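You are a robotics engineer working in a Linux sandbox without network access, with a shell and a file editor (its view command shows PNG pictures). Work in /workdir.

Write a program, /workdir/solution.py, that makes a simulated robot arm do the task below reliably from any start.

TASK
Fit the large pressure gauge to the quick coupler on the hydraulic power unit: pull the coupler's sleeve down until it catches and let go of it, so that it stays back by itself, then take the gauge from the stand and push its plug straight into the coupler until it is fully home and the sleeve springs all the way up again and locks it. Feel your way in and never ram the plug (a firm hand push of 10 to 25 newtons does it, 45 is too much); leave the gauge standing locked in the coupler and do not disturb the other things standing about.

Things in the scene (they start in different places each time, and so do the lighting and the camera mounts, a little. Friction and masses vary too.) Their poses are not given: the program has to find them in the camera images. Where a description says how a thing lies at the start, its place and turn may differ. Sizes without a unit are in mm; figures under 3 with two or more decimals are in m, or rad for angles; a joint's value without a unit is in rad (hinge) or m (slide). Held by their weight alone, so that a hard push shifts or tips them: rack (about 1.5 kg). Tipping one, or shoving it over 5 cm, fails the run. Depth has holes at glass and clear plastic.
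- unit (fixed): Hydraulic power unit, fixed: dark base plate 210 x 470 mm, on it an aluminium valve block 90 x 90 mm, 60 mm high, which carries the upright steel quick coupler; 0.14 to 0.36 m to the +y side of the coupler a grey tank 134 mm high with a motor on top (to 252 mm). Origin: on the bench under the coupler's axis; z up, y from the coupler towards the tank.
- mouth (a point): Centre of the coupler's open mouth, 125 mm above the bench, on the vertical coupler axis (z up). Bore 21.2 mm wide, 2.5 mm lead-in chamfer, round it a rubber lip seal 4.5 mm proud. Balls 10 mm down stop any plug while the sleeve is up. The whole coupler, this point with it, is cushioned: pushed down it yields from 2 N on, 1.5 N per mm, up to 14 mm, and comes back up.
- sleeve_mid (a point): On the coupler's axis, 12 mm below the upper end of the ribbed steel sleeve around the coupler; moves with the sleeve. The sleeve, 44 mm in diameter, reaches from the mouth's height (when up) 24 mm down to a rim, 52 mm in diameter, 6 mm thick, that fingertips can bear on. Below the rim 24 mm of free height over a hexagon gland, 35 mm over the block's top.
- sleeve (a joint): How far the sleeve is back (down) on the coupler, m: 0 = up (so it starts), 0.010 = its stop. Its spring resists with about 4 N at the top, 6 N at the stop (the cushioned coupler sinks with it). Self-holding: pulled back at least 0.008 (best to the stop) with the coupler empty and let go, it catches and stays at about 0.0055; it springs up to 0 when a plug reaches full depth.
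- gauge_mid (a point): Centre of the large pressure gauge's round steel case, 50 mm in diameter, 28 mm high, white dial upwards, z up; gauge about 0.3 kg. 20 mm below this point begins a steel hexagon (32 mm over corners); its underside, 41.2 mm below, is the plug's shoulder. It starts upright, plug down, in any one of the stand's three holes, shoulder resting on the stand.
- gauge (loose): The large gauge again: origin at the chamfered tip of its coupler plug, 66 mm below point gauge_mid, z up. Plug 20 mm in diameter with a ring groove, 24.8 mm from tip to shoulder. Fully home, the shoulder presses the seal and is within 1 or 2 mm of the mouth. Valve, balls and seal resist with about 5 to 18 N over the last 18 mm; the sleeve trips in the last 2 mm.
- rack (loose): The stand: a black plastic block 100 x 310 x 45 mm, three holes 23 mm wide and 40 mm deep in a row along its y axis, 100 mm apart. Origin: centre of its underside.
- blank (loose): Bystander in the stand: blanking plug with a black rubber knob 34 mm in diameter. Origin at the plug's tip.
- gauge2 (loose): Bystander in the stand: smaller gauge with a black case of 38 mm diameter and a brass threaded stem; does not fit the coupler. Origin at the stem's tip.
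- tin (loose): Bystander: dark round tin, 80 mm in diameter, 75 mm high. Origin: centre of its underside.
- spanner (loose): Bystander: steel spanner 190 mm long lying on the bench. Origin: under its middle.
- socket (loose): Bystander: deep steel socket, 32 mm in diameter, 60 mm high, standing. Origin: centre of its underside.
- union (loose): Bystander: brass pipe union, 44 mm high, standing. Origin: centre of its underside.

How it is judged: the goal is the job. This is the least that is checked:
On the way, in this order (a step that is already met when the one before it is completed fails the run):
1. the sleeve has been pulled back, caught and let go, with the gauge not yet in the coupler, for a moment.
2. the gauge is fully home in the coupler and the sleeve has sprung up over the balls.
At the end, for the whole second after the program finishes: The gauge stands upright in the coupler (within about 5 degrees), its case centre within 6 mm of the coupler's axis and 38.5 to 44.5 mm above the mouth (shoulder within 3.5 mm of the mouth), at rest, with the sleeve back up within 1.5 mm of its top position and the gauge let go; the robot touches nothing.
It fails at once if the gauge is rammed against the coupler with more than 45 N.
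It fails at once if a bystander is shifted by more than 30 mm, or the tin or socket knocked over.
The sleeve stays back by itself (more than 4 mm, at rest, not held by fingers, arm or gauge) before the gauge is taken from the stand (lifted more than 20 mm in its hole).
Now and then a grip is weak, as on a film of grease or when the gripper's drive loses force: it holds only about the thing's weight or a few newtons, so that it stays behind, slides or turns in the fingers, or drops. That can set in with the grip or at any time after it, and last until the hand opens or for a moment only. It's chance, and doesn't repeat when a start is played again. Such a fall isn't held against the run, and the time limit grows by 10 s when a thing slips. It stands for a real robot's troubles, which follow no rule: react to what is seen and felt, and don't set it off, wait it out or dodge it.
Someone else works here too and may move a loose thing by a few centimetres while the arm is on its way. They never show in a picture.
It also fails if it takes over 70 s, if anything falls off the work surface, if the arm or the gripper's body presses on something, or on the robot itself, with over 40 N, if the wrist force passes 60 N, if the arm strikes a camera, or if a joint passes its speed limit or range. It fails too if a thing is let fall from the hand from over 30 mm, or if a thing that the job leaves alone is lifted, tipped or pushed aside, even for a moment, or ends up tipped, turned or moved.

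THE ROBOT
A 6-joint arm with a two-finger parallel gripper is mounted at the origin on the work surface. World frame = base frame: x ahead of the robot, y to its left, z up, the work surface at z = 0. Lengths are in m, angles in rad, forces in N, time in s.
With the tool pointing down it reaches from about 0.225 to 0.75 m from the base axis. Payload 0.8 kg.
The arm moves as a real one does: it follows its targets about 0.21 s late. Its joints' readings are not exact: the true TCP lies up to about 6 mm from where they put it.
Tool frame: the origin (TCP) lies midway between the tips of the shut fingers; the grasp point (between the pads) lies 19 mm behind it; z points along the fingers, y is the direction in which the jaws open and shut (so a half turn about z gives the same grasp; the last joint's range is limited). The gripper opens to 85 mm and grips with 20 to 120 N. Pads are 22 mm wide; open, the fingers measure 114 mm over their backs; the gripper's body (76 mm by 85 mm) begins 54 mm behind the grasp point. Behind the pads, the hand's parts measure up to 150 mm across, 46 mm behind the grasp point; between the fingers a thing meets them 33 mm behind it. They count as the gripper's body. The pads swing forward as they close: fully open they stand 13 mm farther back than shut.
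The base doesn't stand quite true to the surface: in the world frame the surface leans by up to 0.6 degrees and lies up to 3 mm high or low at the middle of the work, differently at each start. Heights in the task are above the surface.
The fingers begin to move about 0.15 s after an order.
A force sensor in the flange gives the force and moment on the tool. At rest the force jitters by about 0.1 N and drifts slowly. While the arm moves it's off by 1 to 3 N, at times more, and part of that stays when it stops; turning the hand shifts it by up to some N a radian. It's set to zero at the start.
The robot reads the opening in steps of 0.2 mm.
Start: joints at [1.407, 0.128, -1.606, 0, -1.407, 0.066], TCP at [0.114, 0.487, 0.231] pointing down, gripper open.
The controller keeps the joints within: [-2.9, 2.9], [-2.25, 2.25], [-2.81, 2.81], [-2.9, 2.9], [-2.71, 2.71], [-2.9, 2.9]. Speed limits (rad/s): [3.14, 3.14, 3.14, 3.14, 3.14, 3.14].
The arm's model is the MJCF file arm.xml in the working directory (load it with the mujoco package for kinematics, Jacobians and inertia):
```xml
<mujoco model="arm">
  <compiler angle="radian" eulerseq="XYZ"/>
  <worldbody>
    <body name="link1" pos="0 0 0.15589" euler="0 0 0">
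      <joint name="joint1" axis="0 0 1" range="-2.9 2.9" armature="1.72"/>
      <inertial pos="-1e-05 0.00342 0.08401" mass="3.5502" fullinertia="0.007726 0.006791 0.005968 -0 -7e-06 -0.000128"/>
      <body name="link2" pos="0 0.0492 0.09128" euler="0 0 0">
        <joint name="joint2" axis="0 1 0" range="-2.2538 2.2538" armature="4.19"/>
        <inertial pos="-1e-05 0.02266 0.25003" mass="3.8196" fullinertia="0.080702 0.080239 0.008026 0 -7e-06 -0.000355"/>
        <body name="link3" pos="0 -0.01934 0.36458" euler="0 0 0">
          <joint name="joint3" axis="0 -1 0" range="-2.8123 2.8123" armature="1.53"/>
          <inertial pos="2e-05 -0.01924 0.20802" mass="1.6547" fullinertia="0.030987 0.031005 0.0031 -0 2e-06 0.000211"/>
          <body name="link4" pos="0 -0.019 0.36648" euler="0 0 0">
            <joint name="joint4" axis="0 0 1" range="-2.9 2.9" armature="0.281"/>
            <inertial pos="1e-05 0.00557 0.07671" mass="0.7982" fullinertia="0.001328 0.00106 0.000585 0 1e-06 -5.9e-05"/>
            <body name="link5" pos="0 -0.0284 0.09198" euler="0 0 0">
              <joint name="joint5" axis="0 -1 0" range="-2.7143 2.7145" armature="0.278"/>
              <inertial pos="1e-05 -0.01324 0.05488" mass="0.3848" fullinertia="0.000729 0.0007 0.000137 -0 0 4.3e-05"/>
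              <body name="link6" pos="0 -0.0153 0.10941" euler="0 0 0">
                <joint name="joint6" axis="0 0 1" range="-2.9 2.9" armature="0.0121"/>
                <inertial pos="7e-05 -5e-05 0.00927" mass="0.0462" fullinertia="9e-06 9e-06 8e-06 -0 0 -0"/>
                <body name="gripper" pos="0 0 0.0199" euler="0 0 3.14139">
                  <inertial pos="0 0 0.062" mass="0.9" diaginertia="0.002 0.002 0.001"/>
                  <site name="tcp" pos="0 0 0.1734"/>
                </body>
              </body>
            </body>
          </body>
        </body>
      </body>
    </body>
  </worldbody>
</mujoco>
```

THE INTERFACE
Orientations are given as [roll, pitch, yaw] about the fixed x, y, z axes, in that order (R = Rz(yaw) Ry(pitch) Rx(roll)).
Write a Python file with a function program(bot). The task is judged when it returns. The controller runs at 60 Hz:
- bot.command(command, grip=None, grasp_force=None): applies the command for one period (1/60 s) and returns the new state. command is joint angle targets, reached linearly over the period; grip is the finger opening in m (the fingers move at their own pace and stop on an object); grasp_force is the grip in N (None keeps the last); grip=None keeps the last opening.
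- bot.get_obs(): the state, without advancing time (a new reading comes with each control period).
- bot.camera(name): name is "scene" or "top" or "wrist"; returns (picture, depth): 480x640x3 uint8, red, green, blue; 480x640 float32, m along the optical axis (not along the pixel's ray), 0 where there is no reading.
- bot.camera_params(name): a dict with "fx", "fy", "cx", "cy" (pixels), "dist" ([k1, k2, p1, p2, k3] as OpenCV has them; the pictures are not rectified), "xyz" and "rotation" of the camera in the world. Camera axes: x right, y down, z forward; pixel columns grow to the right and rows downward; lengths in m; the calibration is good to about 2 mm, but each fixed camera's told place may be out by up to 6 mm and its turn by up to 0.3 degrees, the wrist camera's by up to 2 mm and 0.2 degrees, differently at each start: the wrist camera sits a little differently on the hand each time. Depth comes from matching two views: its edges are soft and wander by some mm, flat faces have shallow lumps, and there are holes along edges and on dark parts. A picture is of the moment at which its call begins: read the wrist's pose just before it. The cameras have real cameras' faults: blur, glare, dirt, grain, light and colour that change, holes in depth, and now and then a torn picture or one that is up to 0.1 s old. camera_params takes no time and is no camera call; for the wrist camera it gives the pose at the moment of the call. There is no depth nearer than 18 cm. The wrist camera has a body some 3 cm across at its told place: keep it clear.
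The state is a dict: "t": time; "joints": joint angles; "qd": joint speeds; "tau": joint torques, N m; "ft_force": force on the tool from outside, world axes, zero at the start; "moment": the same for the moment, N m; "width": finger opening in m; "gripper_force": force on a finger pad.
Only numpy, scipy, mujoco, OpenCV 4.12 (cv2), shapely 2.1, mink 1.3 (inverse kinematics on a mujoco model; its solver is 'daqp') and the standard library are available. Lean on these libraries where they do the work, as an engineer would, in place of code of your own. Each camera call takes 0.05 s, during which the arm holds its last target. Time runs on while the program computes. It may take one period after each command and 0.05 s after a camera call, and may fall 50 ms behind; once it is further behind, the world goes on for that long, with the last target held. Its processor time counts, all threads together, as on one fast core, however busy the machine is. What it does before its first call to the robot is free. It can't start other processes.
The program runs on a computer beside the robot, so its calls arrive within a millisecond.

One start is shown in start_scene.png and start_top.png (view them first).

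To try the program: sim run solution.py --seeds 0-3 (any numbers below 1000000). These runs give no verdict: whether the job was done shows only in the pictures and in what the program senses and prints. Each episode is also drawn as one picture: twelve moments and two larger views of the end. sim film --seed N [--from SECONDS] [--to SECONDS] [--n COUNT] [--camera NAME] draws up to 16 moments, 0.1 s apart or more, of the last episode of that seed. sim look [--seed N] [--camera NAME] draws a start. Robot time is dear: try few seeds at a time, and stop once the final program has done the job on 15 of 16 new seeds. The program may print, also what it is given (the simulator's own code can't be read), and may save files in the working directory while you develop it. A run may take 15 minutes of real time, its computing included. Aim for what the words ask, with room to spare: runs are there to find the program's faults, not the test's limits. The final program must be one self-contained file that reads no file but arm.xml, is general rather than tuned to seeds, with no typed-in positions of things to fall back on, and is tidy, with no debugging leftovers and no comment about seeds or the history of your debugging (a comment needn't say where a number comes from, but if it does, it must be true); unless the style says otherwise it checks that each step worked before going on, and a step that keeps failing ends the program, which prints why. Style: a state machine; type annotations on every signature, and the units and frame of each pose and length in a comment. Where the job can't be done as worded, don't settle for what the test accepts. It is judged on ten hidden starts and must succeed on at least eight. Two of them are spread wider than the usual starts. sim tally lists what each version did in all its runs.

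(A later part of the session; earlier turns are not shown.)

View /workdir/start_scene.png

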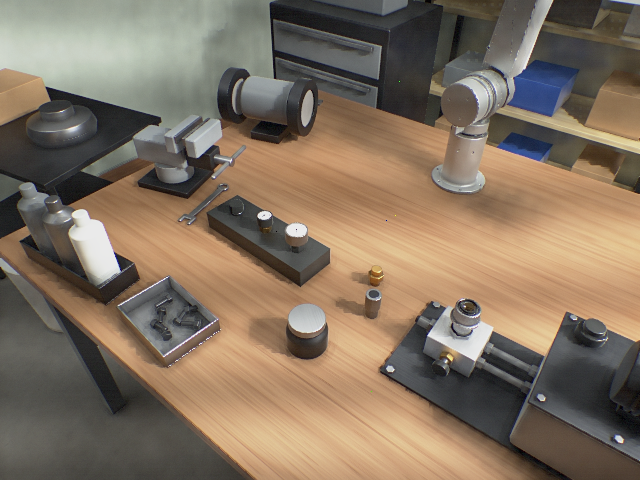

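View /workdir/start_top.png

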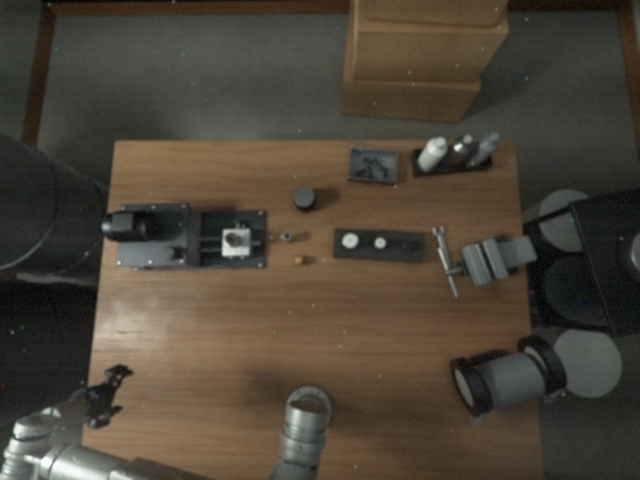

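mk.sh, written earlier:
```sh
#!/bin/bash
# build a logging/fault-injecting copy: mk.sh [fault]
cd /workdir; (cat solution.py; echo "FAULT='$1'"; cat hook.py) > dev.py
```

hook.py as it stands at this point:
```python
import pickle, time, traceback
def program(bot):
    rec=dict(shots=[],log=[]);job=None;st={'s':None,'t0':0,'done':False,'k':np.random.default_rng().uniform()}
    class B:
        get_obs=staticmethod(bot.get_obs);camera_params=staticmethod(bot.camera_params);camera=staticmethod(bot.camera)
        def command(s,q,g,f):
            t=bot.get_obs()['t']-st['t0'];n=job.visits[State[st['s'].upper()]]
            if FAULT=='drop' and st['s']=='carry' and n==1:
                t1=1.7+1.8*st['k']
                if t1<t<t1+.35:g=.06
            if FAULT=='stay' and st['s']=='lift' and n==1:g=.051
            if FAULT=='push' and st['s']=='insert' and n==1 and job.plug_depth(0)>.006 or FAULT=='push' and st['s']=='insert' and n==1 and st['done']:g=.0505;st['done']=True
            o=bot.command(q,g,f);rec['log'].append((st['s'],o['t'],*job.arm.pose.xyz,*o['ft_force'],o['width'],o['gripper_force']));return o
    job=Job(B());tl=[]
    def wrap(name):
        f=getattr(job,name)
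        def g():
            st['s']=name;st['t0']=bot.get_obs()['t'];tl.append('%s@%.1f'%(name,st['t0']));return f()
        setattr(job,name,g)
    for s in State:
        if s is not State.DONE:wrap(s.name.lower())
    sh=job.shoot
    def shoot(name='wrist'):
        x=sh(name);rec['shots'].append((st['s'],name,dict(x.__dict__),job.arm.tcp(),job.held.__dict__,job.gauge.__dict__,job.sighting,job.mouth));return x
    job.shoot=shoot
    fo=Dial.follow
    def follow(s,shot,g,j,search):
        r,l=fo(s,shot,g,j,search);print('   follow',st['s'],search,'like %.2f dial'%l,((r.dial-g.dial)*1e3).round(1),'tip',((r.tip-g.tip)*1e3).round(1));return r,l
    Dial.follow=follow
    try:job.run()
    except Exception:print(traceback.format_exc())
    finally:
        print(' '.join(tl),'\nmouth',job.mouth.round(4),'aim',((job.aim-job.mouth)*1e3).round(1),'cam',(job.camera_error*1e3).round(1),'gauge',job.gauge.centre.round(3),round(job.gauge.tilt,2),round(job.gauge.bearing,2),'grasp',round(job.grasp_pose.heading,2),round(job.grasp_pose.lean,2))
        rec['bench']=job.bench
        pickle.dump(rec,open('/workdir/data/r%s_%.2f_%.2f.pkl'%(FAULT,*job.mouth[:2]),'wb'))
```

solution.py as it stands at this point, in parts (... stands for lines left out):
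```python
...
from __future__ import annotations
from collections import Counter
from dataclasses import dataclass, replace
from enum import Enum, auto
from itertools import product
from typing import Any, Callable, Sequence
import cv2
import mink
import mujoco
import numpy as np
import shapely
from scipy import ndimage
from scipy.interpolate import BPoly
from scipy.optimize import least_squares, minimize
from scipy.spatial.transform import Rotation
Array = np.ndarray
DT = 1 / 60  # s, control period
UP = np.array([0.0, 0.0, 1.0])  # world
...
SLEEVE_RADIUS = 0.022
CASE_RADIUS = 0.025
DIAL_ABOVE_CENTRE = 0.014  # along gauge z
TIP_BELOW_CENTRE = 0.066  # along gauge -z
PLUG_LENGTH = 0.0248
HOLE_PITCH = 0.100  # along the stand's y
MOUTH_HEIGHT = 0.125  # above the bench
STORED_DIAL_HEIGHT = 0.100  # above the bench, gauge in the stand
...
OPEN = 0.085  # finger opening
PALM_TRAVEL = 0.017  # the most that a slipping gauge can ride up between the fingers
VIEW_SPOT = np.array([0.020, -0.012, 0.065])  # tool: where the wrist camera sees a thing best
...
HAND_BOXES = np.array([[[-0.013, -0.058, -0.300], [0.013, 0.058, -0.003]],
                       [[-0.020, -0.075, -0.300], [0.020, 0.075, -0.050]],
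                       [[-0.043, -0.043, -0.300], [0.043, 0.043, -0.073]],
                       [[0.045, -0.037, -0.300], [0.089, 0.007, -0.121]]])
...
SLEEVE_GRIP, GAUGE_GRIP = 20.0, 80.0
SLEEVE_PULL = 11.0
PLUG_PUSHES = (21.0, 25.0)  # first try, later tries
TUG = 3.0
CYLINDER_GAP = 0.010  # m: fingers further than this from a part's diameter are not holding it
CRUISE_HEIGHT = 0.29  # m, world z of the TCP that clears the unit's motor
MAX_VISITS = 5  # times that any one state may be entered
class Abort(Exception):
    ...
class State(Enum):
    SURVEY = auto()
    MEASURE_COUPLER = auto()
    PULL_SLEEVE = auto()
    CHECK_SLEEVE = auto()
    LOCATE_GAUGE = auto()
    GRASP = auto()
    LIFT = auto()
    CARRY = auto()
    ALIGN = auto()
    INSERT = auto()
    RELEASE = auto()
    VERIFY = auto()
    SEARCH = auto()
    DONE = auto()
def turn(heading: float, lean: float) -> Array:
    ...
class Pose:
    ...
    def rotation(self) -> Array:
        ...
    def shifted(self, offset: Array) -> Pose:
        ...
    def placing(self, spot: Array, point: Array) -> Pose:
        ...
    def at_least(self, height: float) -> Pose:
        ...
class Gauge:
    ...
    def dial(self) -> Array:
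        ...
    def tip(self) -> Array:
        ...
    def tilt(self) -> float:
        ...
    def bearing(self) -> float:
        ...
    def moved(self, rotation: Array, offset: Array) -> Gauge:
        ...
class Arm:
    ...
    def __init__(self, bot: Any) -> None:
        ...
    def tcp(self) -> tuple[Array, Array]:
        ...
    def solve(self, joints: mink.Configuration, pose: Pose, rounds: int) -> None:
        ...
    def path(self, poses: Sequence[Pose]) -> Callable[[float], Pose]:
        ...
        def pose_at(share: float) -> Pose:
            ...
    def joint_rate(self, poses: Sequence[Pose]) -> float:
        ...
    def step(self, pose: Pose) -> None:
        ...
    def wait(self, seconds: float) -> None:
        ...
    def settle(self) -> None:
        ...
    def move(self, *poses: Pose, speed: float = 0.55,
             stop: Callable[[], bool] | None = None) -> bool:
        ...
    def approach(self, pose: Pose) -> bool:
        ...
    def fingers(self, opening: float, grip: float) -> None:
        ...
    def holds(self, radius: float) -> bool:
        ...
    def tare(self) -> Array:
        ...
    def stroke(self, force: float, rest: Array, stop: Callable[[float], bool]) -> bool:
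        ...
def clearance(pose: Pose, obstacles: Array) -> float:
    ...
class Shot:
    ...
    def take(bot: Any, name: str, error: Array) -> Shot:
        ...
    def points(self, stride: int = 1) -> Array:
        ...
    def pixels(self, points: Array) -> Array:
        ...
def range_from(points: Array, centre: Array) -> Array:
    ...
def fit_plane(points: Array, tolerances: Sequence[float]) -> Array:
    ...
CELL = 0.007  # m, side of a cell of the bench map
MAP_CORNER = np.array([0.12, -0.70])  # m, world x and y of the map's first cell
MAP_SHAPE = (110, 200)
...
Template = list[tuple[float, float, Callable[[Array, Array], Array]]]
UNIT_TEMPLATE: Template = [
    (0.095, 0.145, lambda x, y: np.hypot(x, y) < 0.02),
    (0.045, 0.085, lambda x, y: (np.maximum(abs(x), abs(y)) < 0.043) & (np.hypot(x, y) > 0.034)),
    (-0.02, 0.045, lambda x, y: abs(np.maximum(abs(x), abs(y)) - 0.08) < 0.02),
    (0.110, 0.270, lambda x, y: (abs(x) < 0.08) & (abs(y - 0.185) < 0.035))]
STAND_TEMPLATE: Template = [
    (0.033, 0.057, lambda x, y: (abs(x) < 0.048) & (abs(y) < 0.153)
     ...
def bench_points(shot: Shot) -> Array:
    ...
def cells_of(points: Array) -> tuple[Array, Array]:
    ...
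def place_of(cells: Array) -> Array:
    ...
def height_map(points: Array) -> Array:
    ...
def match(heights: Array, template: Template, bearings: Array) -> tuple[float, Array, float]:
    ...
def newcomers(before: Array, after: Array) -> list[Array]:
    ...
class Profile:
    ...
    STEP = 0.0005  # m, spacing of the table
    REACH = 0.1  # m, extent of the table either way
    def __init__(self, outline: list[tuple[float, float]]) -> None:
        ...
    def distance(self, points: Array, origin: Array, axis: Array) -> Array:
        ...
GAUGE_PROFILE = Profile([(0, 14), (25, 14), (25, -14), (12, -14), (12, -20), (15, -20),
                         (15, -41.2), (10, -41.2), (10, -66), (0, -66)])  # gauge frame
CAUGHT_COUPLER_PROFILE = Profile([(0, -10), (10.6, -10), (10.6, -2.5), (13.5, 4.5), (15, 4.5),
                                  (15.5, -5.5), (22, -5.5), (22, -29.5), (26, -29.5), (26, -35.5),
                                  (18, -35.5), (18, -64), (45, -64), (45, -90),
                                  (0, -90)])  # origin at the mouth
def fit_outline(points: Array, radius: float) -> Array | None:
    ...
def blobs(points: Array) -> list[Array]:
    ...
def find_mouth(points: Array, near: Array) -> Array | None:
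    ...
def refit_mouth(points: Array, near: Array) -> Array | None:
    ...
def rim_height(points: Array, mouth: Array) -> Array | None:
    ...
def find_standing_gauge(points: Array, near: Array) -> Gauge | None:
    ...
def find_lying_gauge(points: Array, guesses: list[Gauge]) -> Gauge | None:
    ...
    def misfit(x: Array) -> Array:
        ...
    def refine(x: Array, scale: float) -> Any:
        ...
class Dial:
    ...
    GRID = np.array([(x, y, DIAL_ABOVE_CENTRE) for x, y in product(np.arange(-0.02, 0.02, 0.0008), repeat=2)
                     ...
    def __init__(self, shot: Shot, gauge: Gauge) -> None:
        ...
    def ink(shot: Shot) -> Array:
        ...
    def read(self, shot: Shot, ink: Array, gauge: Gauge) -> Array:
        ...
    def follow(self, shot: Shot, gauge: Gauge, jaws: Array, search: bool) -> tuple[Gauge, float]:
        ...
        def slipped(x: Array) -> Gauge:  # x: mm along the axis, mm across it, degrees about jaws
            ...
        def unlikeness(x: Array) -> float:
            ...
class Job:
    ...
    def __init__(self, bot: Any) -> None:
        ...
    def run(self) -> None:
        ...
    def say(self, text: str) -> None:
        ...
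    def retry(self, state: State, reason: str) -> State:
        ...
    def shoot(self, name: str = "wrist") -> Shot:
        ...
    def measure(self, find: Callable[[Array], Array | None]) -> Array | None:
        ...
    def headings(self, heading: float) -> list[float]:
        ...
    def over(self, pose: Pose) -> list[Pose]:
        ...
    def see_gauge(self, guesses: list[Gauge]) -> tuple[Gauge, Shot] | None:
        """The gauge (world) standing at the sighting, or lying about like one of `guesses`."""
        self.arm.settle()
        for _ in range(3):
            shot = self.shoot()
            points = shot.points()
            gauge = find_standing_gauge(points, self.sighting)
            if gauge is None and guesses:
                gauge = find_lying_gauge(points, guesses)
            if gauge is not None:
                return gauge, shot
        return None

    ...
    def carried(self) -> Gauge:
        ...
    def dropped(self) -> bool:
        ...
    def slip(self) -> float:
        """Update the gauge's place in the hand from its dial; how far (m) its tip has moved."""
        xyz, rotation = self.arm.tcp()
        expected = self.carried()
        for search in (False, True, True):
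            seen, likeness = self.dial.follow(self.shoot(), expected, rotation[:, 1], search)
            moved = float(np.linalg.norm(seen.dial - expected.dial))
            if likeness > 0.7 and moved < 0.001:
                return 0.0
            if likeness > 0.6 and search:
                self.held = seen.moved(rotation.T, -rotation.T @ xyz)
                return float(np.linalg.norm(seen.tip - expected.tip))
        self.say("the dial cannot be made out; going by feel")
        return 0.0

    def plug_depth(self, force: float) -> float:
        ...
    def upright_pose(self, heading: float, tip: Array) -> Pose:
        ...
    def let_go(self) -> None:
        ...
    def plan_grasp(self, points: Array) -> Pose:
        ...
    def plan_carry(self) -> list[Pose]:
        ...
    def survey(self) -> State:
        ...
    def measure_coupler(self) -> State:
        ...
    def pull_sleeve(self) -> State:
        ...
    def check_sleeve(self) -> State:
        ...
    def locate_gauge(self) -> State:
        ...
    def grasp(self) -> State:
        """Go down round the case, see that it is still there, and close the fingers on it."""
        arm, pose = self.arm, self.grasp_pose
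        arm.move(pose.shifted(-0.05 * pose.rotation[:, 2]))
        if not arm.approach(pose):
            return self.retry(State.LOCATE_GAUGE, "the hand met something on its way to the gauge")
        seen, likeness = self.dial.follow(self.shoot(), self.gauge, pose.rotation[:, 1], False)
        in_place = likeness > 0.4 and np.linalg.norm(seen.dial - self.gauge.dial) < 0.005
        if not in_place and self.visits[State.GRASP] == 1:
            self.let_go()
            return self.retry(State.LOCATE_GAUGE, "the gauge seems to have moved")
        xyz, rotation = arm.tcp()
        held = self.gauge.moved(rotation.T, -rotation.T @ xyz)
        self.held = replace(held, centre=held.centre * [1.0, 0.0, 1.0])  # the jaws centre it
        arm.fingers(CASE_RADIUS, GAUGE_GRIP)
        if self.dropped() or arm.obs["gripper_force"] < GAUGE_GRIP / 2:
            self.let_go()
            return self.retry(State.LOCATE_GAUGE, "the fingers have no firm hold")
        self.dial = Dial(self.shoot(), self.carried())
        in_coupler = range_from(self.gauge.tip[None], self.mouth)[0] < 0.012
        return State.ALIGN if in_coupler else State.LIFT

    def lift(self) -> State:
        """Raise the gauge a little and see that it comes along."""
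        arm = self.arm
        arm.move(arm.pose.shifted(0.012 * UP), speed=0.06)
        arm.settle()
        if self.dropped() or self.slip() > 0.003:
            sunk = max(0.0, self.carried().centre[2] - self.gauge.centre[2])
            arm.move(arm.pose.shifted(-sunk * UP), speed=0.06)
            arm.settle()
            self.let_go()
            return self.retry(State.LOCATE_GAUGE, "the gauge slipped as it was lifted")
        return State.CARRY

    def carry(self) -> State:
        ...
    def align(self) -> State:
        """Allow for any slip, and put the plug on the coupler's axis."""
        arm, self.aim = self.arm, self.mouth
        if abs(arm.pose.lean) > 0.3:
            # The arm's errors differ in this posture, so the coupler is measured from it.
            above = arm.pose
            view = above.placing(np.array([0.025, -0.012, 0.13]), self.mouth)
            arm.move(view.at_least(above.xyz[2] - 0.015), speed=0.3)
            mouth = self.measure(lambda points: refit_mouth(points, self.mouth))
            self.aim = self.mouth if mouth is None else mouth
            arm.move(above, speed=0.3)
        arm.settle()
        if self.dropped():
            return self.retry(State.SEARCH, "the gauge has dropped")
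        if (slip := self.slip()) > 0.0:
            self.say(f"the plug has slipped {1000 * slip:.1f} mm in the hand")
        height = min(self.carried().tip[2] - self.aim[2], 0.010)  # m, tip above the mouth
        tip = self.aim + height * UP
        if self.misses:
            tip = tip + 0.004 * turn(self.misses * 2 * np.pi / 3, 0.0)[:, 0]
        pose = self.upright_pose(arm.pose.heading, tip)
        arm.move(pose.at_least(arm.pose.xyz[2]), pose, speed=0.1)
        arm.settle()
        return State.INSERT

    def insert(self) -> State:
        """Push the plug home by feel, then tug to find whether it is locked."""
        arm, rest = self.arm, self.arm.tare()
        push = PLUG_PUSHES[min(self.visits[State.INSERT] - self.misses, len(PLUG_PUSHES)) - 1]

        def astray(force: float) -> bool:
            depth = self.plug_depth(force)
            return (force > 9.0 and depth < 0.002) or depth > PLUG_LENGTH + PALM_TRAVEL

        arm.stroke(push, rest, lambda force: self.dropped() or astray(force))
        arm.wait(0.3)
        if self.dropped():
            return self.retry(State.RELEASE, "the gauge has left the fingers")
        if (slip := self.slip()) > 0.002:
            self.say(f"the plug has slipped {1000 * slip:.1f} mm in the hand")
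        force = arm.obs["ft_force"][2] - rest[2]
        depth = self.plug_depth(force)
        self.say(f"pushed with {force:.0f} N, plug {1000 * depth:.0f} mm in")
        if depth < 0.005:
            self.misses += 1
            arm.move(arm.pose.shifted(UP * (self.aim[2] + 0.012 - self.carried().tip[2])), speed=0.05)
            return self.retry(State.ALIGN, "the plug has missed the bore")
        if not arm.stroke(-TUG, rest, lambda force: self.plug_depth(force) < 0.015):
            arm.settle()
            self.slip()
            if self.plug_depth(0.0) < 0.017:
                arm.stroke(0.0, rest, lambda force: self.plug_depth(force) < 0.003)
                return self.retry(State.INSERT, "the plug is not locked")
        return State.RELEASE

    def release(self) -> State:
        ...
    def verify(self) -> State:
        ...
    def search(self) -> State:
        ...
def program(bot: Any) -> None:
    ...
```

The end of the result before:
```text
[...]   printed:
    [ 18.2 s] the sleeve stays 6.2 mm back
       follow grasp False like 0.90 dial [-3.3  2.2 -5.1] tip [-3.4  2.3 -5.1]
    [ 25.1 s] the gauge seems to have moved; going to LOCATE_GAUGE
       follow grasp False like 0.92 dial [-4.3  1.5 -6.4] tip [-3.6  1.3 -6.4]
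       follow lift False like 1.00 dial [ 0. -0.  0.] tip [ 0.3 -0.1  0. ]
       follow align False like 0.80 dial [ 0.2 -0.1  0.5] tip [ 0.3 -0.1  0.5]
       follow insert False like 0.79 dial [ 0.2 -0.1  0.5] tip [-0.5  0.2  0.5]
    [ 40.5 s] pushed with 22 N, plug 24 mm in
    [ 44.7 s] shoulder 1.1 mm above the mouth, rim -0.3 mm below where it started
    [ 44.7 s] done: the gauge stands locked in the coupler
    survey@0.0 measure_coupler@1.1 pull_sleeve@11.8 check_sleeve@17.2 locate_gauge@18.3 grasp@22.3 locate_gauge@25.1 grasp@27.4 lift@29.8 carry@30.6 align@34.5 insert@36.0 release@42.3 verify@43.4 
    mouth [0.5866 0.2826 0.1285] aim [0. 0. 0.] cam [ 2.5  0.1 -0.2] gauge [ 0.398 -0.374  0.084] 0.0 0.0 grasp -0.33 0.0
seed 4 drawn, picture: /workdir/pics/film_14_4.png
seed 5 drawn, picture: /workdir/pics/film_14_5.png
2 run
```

```bash
cd /workdir; python - <<'E'
s=open('solution.py').read()
s=s.replace('''        seen, likeness = self.dial.follow(self.shoot(), self.gauge, pose.rotation[:, 1], False)
        in_place = likeness > 0.4 and np.linalg.norm(seen.dial - self.gauge.dial) < 0.005
''','''        shot = self.shoot()
        seen, likeness = self.dial.follow(shot, self.gauge, pose.rotation[:, 1], False)
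        found, expected = shot.pixels(np.array([seen.dial, self.gauge.dial]))
        in_place = likeness > 0.4 and np.linalg.norm(found - expected) < 14  # pixels, about 3.5 mm
''')
s=s.replace('''            moved = float(np.linalg.norm(seen.dial - expected.dial))
            if likeness > 0.7 and moved < 0.001:
                return 0.0
            if likeness > 0.6 and search:
                self.held = seen.moved(rotation.T, -rotation.T @ xyz)
                return float(np.linalg.norm(seen.tip - expected.tip))
''','''            moved = float(np.linalg.norm(seen.tip - expected.tip))
            if likeness > 0.65 and moved < 0.0025:  # changing light alone shifts it up to this
                return 0.0
            if likeness > 0.6 and search:
                self.held = seen.moved(rotation.T, -rotation.T @ xyz)
                return moved
''')
s=s.replace("self.slip() > 0.003:","self.slip() > 0.0:").replace("self.slip()) > 0.002:","self.slip()) > 0.0:")
open('solution.py','w').write(s)
E
./mk.sh drop; sim run dev.py --seeds 8-10; ./mk.sh stay; sim run dev.py --seeds 11;  ./mk.sh push; sim run dev.py --seeds 12
```

```text
seed 8: stopped at 41.87 s: the program stopped with an error, or used up its computing time (41.87 s, 2.0 s of it while the program computed)
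  peaks (forces smoothed over 0.04 s; joint_speed as a share of its limit): {'wrist_N': 12.35, 'joint_speed': 0.67}
  printed:
    Traceback (most recent call last):
      File "/workdir/dev.py", line 1093, in program
        pickle.dump(rec,open('/workdir/data/r%s_%.2f_%.2f.pkl'%(FAULT,*job.mouth[:2]),'wb'))
        ~~~~~~~~~~~^^^^^^^^^^^^^^^^^^^^^^^^^^^^^^^^^^^^^^^^^^^^^^^^^^^^^^^^^^^^^^^^^^^^^^^^^
    OSError: [Errno 27] File too large
    [ 17.6 s] the sleeve stays 6.2 mm back
       follow grasp False like 0.94 dial [-2.4  1.7 -3.5] tip [-1.6  1.2 -3.5]
       follow lift False like 1.00 dial [ 0. -0.  0.] tip [-0.2  0.1  0. ]
    [ 26.9 s] the gauge has dropped; going to SEARCH
    [ 32.4 s] the gauge has moved; going to LOCATE_GAUGE
    [ 33.9 s] the gauge is not where it was expected; going to SEARCH
    [ 37.0 s] the gauge is not where it was expected; going to SEARCH
    [ 41.7 s] the gauge has moved; going to LOCATE_GAUGE
    [ 41.7 s] giving up in LOCATE_GAUGE: this step has been tried 5 times
    survey@0.0 measure_coupler@1.1 pull_sleeve@11.3 check_sleeve@16.6 locate_gauge@17.7 grasp@21.2 lift@23.7 carry@24.5 search@26.9 locate_gauge@28.1 locate_gauge@32.6 search@34.5 locate_gauge@35.8 search@37.5 locate_gauge@38.8 
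    mouth [0.5257 0.2464 0.1274] aim [-525.7 -246.4 -127.4] cam [ 0.6 -1.  -0.2] gauge [0.317 0.139 0.03 ] 1.28 1.59 grasp -0.61 0.0
seed 9: stopped at 46.13 s: the program stopped with an error, or used up its computing time (46.13 s, 2.19 s of it while the program computed)
  peaks (forces smoothed over 0.04 s; joint_speed as a share of its limit): {'wrist_N': 12.18, 'joint_speed': 0.67}
  printed:
    Traceback (most recent call last):
      File "/workdir/dev.py", line 1093, in program
        pickle.dump(rec,open('/workdir/data/r%s_%.2f_%.2f.pkl'%(FAULT,*job.mouth[:2]),'wb'))
        ~~~~~~~~~~~^^^^^^^^^^^^^^^^^^^^^^^^^^^^^^^^^^^^^^^^^^^^^^^^^^^^^^^^^^^^^^^^^^^^^^^^^
    OSError: [Errno 27] File too large
    [ 18.2 s] the sleeve stays 6.3 mm back
       follow grasp False like 0.91 dial [-0.3  0.4  0.9] tip [ 1.  -1.6  0.9]
       follow lift False like 0.99 dial [-0.   0.  -0.1] tip [-0.1  0.2 -0.1]
    [ 27.7 s] the gauge has dropped; going to SEARCH
    [ 35.1 s] the gauge has moved; going to LOCATE_GAUGE
    [ 37.2 s] the gauge is not where it was expected; going to SEARCH
    [ 40.3 s] the gauge is not where it was expected; going to SEARCH
    [ 46.0 s] the gauge has moved; going to LOCATE_GAUGE
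    [ 46.0 s] giving up in LOCATE_GAUGE: this step has been tried 5 times
    survey@0.0 measure_coupler@1.1 pull_sleeve@11.8 check_sleeve@17.2 locate_gauge@18.3 grasp@21.4 lift@23.9 carry@24.7 search@27.7 locate_gauge@29.0 locate_gauge@35.3 search@37.8 locate_gauge@39.1 search@40.8 locate_gauge@42.2 
    mouth [0.6555 0.1865 0.1258] aim [-655.5 -186.5 -125.8] cam [ 1.4  0.4 -0.1] gauge [0.531 0.184 0.027] 1.44 -3.12 grasp -1.03 0.0
seed 10: ran (38.5 s, 1.0 s of it while the program computed)
  peaks (forces smoothed over 0.04 s; joint_speed as a share of its limit): {'wrist_N': 20.19, 'joint_speed': 0.67}
  printed:
    [ 17.9 s] the sleeve stays 6.3 mm back
       follow grasp False like 0.88 dial [ 0.3 -1.4  2.6] tip [  2.8 -13.4   3.6]
       follow lift False like 1.00 dial [-0.   0.  -0.1] tip [-0.   0.  -0.1]
       follow align False like 0.99 dial [-0.   0.2 -0.4] tip [-0.1  0.7 -0.4]
       follow insert False like 0.98 dial [-0.   0.1 -0.1] tip [-0.1  0.5 -0.1]
    [ 32.8 s] pushed with 22 N, plug 25 mm in
    [ 37.0 s] shoulder 1.2 mm above the mouth, rim 0.7 mm below where it started
    [ 37.0 s] done: the gauge stands locked in the coupler
    survey@0.0 measure_coupler@1.1 pull_sleeve@11.5 check_sleeve@16.9 locate_gauge@18.0 grasp@21.1 lift@23.6 carry@24.4 align@26.9 insert@28.3 release@34.6 verify@35.7 
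    mouth [0.6332 0.1279 0.129 ] aim [0. 0. 0.] cam [ 0.1 -2.  -0.2] gauge [ 0.523 -0.327  0.089] 0.0 0.0 grasp -1.37 0.0
seed 8 drawn, picture: /workdir/pics/film_17_8.png
seed 9 drawn, picture: /workdir/pics/film_17_9.png
seed 10 drawn, picture: /workdir/pics/film_17_10.png
3 run
seed 11: ran (47.04 s, 1.07 s of it while the program computed)
  peaks (forces smoothed over 0.04 s; joint_speed as a share of its limit): {'wrist_N': 18.32, 'joint_speed': 0.67}
  printed:
    [ 18.0 s] the sleeve stays 6.1 mm back
       follow grasp False like 0.79 dial [-1.  -2.3  2. ] tip [ -7.1 -15.5   3.4]
       follow lift False like 0.98 dial [-0.5 -1.1 -8.6] tip [-2.1 -4.6 -8.5]
       follow lift True like 0.98 dial [-0.5 -1.1 -8.6] tip [-2.  -4.4 -8.5]
    [ 26.4 s] the gauge slipped as it was lifted; going to LOCATE_GAUGE
       follow grasp False like 0.78 dial [-1.2 -2.   1.5] tip [-10.1 -16.6   3.4]
       follow lift False like 1.00 dial [ 0.   0.  -0.1] tip [-0.1 -0.1 -0.1]
       follow align False like 0.99 dial [ 0.1  0.2 -0.4] tip [ 0.   0.1 -0.4]
       follow insert False like 0.98 dial [ 0.1  0.2 -0.3] tip [-0.3 -0.5 -0.3]
    [ 41.4 s] pushed with 22 N, plug 24 mm in
    [ 45.6 s] shoulder 0.5 mm above the mouth, rim 1.4 mm below where it started
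    [ 45.6 s] done: the gauge stands locked in the coupler
    survey@0.0 measure_coupler@1.0 pull_sleeve@11.7 check_sleeve@17.0 locate_gauge@18.1 grasp@21.3 lift@23.8 locate_gauge@26.4 grasp@28.9 lift@31.4 carry@32.2 align@35.4 insert@36.9 release@43.1 verify@44.2 
    mouth [0.636  0.2415 0.124 ] aim [0. 0. 0.] cam [-0.3  0.4 -0.2] gauge [0.47  0.003 0.085] 0.0 0.0 grasp -2.12 0.0
seed 11 drawn, picture: /workdir/pics/film_18_11.png
1 run
seed 12: ran (40.4 s, 1.13 s of it while the program computed)
  peaks (forces smoothed over 0.04 s; joint_speed as a share of its limit): {'wrist_N': 12.96, 'joint_speed': 0.67}
  printed:
    [ 18.1 s] the sleeve stays 6.2 mm back
       follow grasp False like 0.94 dial [-0.  -1.4  2.8] tip [-0.1 -4.9  2.8]
       follow lift False like 1.00 dial [-0. -0. -0.] tip [-0.  -0.2 -0. ]
       follow align False like 0.88 dial [ 0.   0.2 -0.3] tip [-0.  -0.2 -0.3]
       follow insert False like 0.02 dial [ 0.1  3.6 -5.2] tip [ -0.6 -22.   -1. ]
       follow insert True like 0.63 dial [-0.  -0.8 21.5] tip [ 0.2  7.5 21.9]
    [ 34.6 s] the plug has slipped 23.2 mm in the hand
    [ 34.6 s] pushed with 7 N, plug 21 mm in
       follow insert False like 0.15 dial [0.1 5.5 4.1] tip [-0.1 -4.4  3.6]
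       follow insert True like 0.67 dial [ 0.   0.3 -9.3] tip [-0.2 -6.4 -9.7]
    [ 39.0 s] shoulder 0.4 mm above the mouth, rim 1.4 mm below where it started
    [ 39.0 s] done: the gauge stands locked in the coupler
    survey@0.0 measure_coupler@1.0 pull_sleeve@11.7 check_sleeve@17.1 locate_gauge@18.2 grasp@22.0 lift@24.5 carry@25.3 align@29.0 insert@30.4 release@36.4 verify@37.5 
    mouth [0.5837 0.3208 0.1292] aim [0. 0. 0.] cam [ 2.  -0.7 -0.3] gauge [ 0.445 -0.27   0.092] 0.0 0.0 grasp -1.6 0.0
seed 12 drawn, picture: /workdir/pics/film_19_12.png
1 run
```

```bash
cd /workdir; ls -la data | tail -8; wc -l solution.py; rm data/r*; python - <<'E'
s=open('hook.py').read()
s=s.replace("x=sh(name);rec['shots'].append((st['s'],name,dict(x.__dict__)","x=sh(name)\n        if job.visits[State.CARRY] and len(rec['shots'])<30:rec['shots'].append((st['s'],name,dict(x.__dict__,picture=cv2.imencode('.jpg',x.picture)[1],depth=(x.depth*2e4).astype('u2'))")
s=s.replace("job.sighting,job.mouth));return x","job.sighting,job.mouth))\n        return x")
s=s.replace("t1=1.7+1.8*st['k']","t1=1.5+1.1*st['k']")
open('hook.py','w').write(s)
E
./mk.sh drop; sim run dev.py --seeds 8
```

View /workdir/pics/film_17_9.png

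```text
-rw-r--r-- 1 agent agent  6452881 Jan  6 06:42 s_1799217723_374.pkl
-rw-r--r-- 1 agent agent  6452881 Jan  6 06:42 s_1799217725_857.pkl
-rw-r--r-- 1 agent agent 43318503 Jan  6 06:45 w_0.463_0.138.pkl
-rw-r--r-- 1 agent agent 43340631 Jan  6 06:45 w_0.547_0.302.pkl
-rw-r--r-- 1 agent agent 43332857 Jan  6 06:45 w_0.573_0.318.pkl
-rw-r--r-- 1 agent agent 43321794 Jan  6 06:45 w_0.657_0.158.pkl
-rw-r--r-- 1 agent agent 28706490 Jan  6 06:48 x_0.46_0.13.pkl
-rw-r--r-- 1 agent agent 28753741 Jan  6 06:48 x_0.56_0.30.pkl
1057 solution.py
seed 8: ran (43.47 s, 2.42 s of it while the program computed)
  peaks (forces smoothed over 0.04 s; joint_speed as a share of its limit): {'wrist_N': 12.35, 'joint_speed': 0.67}
  printed:
    [ 17.6 s] the sleeve stays 6.1 mm back
       follow grasp False like 0.95 dial [-2.5  1.8 -3.7] tip [-1.7  1.2 -3.7]
       follow lift False like 1.00 dial [ 0.  -0.  -0.1] tip [-0.5  0.4 -0. ]
    [ 26.6 s] the gauge has dropped; going to SEARCH
    [ 32.3 s] the gauge has moved; going to LOCATE_GAUGE
    [ 34.0 s] the gauge is not where it was expected; going to SEARCH
    [ 37.1 s] the gauge is not where it was expected; going to SEARCH
    [ 42.0 s] the gauge has moved; going to LOCATE_GAUGE
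    [ 42.0 s] giving up in LOCATE_GAUGE: this step has been tried 5 times
    survey@0.0 measure_coupler@1.1 pull_sleeve@11.3 check_sleeve@16.6 locate_gauge@17.7 grasp@21.3 lift@23.7 carry@24.6 search@26.6 locate_gauge@27.9 locate_gauge@32.5 search@34.5 locate_gauge@35.8 search@37.8 locate_gauge@39.1 
    mouth [0.5256 0.2464 0.1274] aim [-525.6 -246.4 -127.4] cam [ 0.6 -1.  -0.2] gauge [ 0.284 -0.078  0.03 ] 1.3 2.19 grasp -0.61 0.0
seed 8 drawn, picture: /workdir/pics/film_20_8.png
1 run
```

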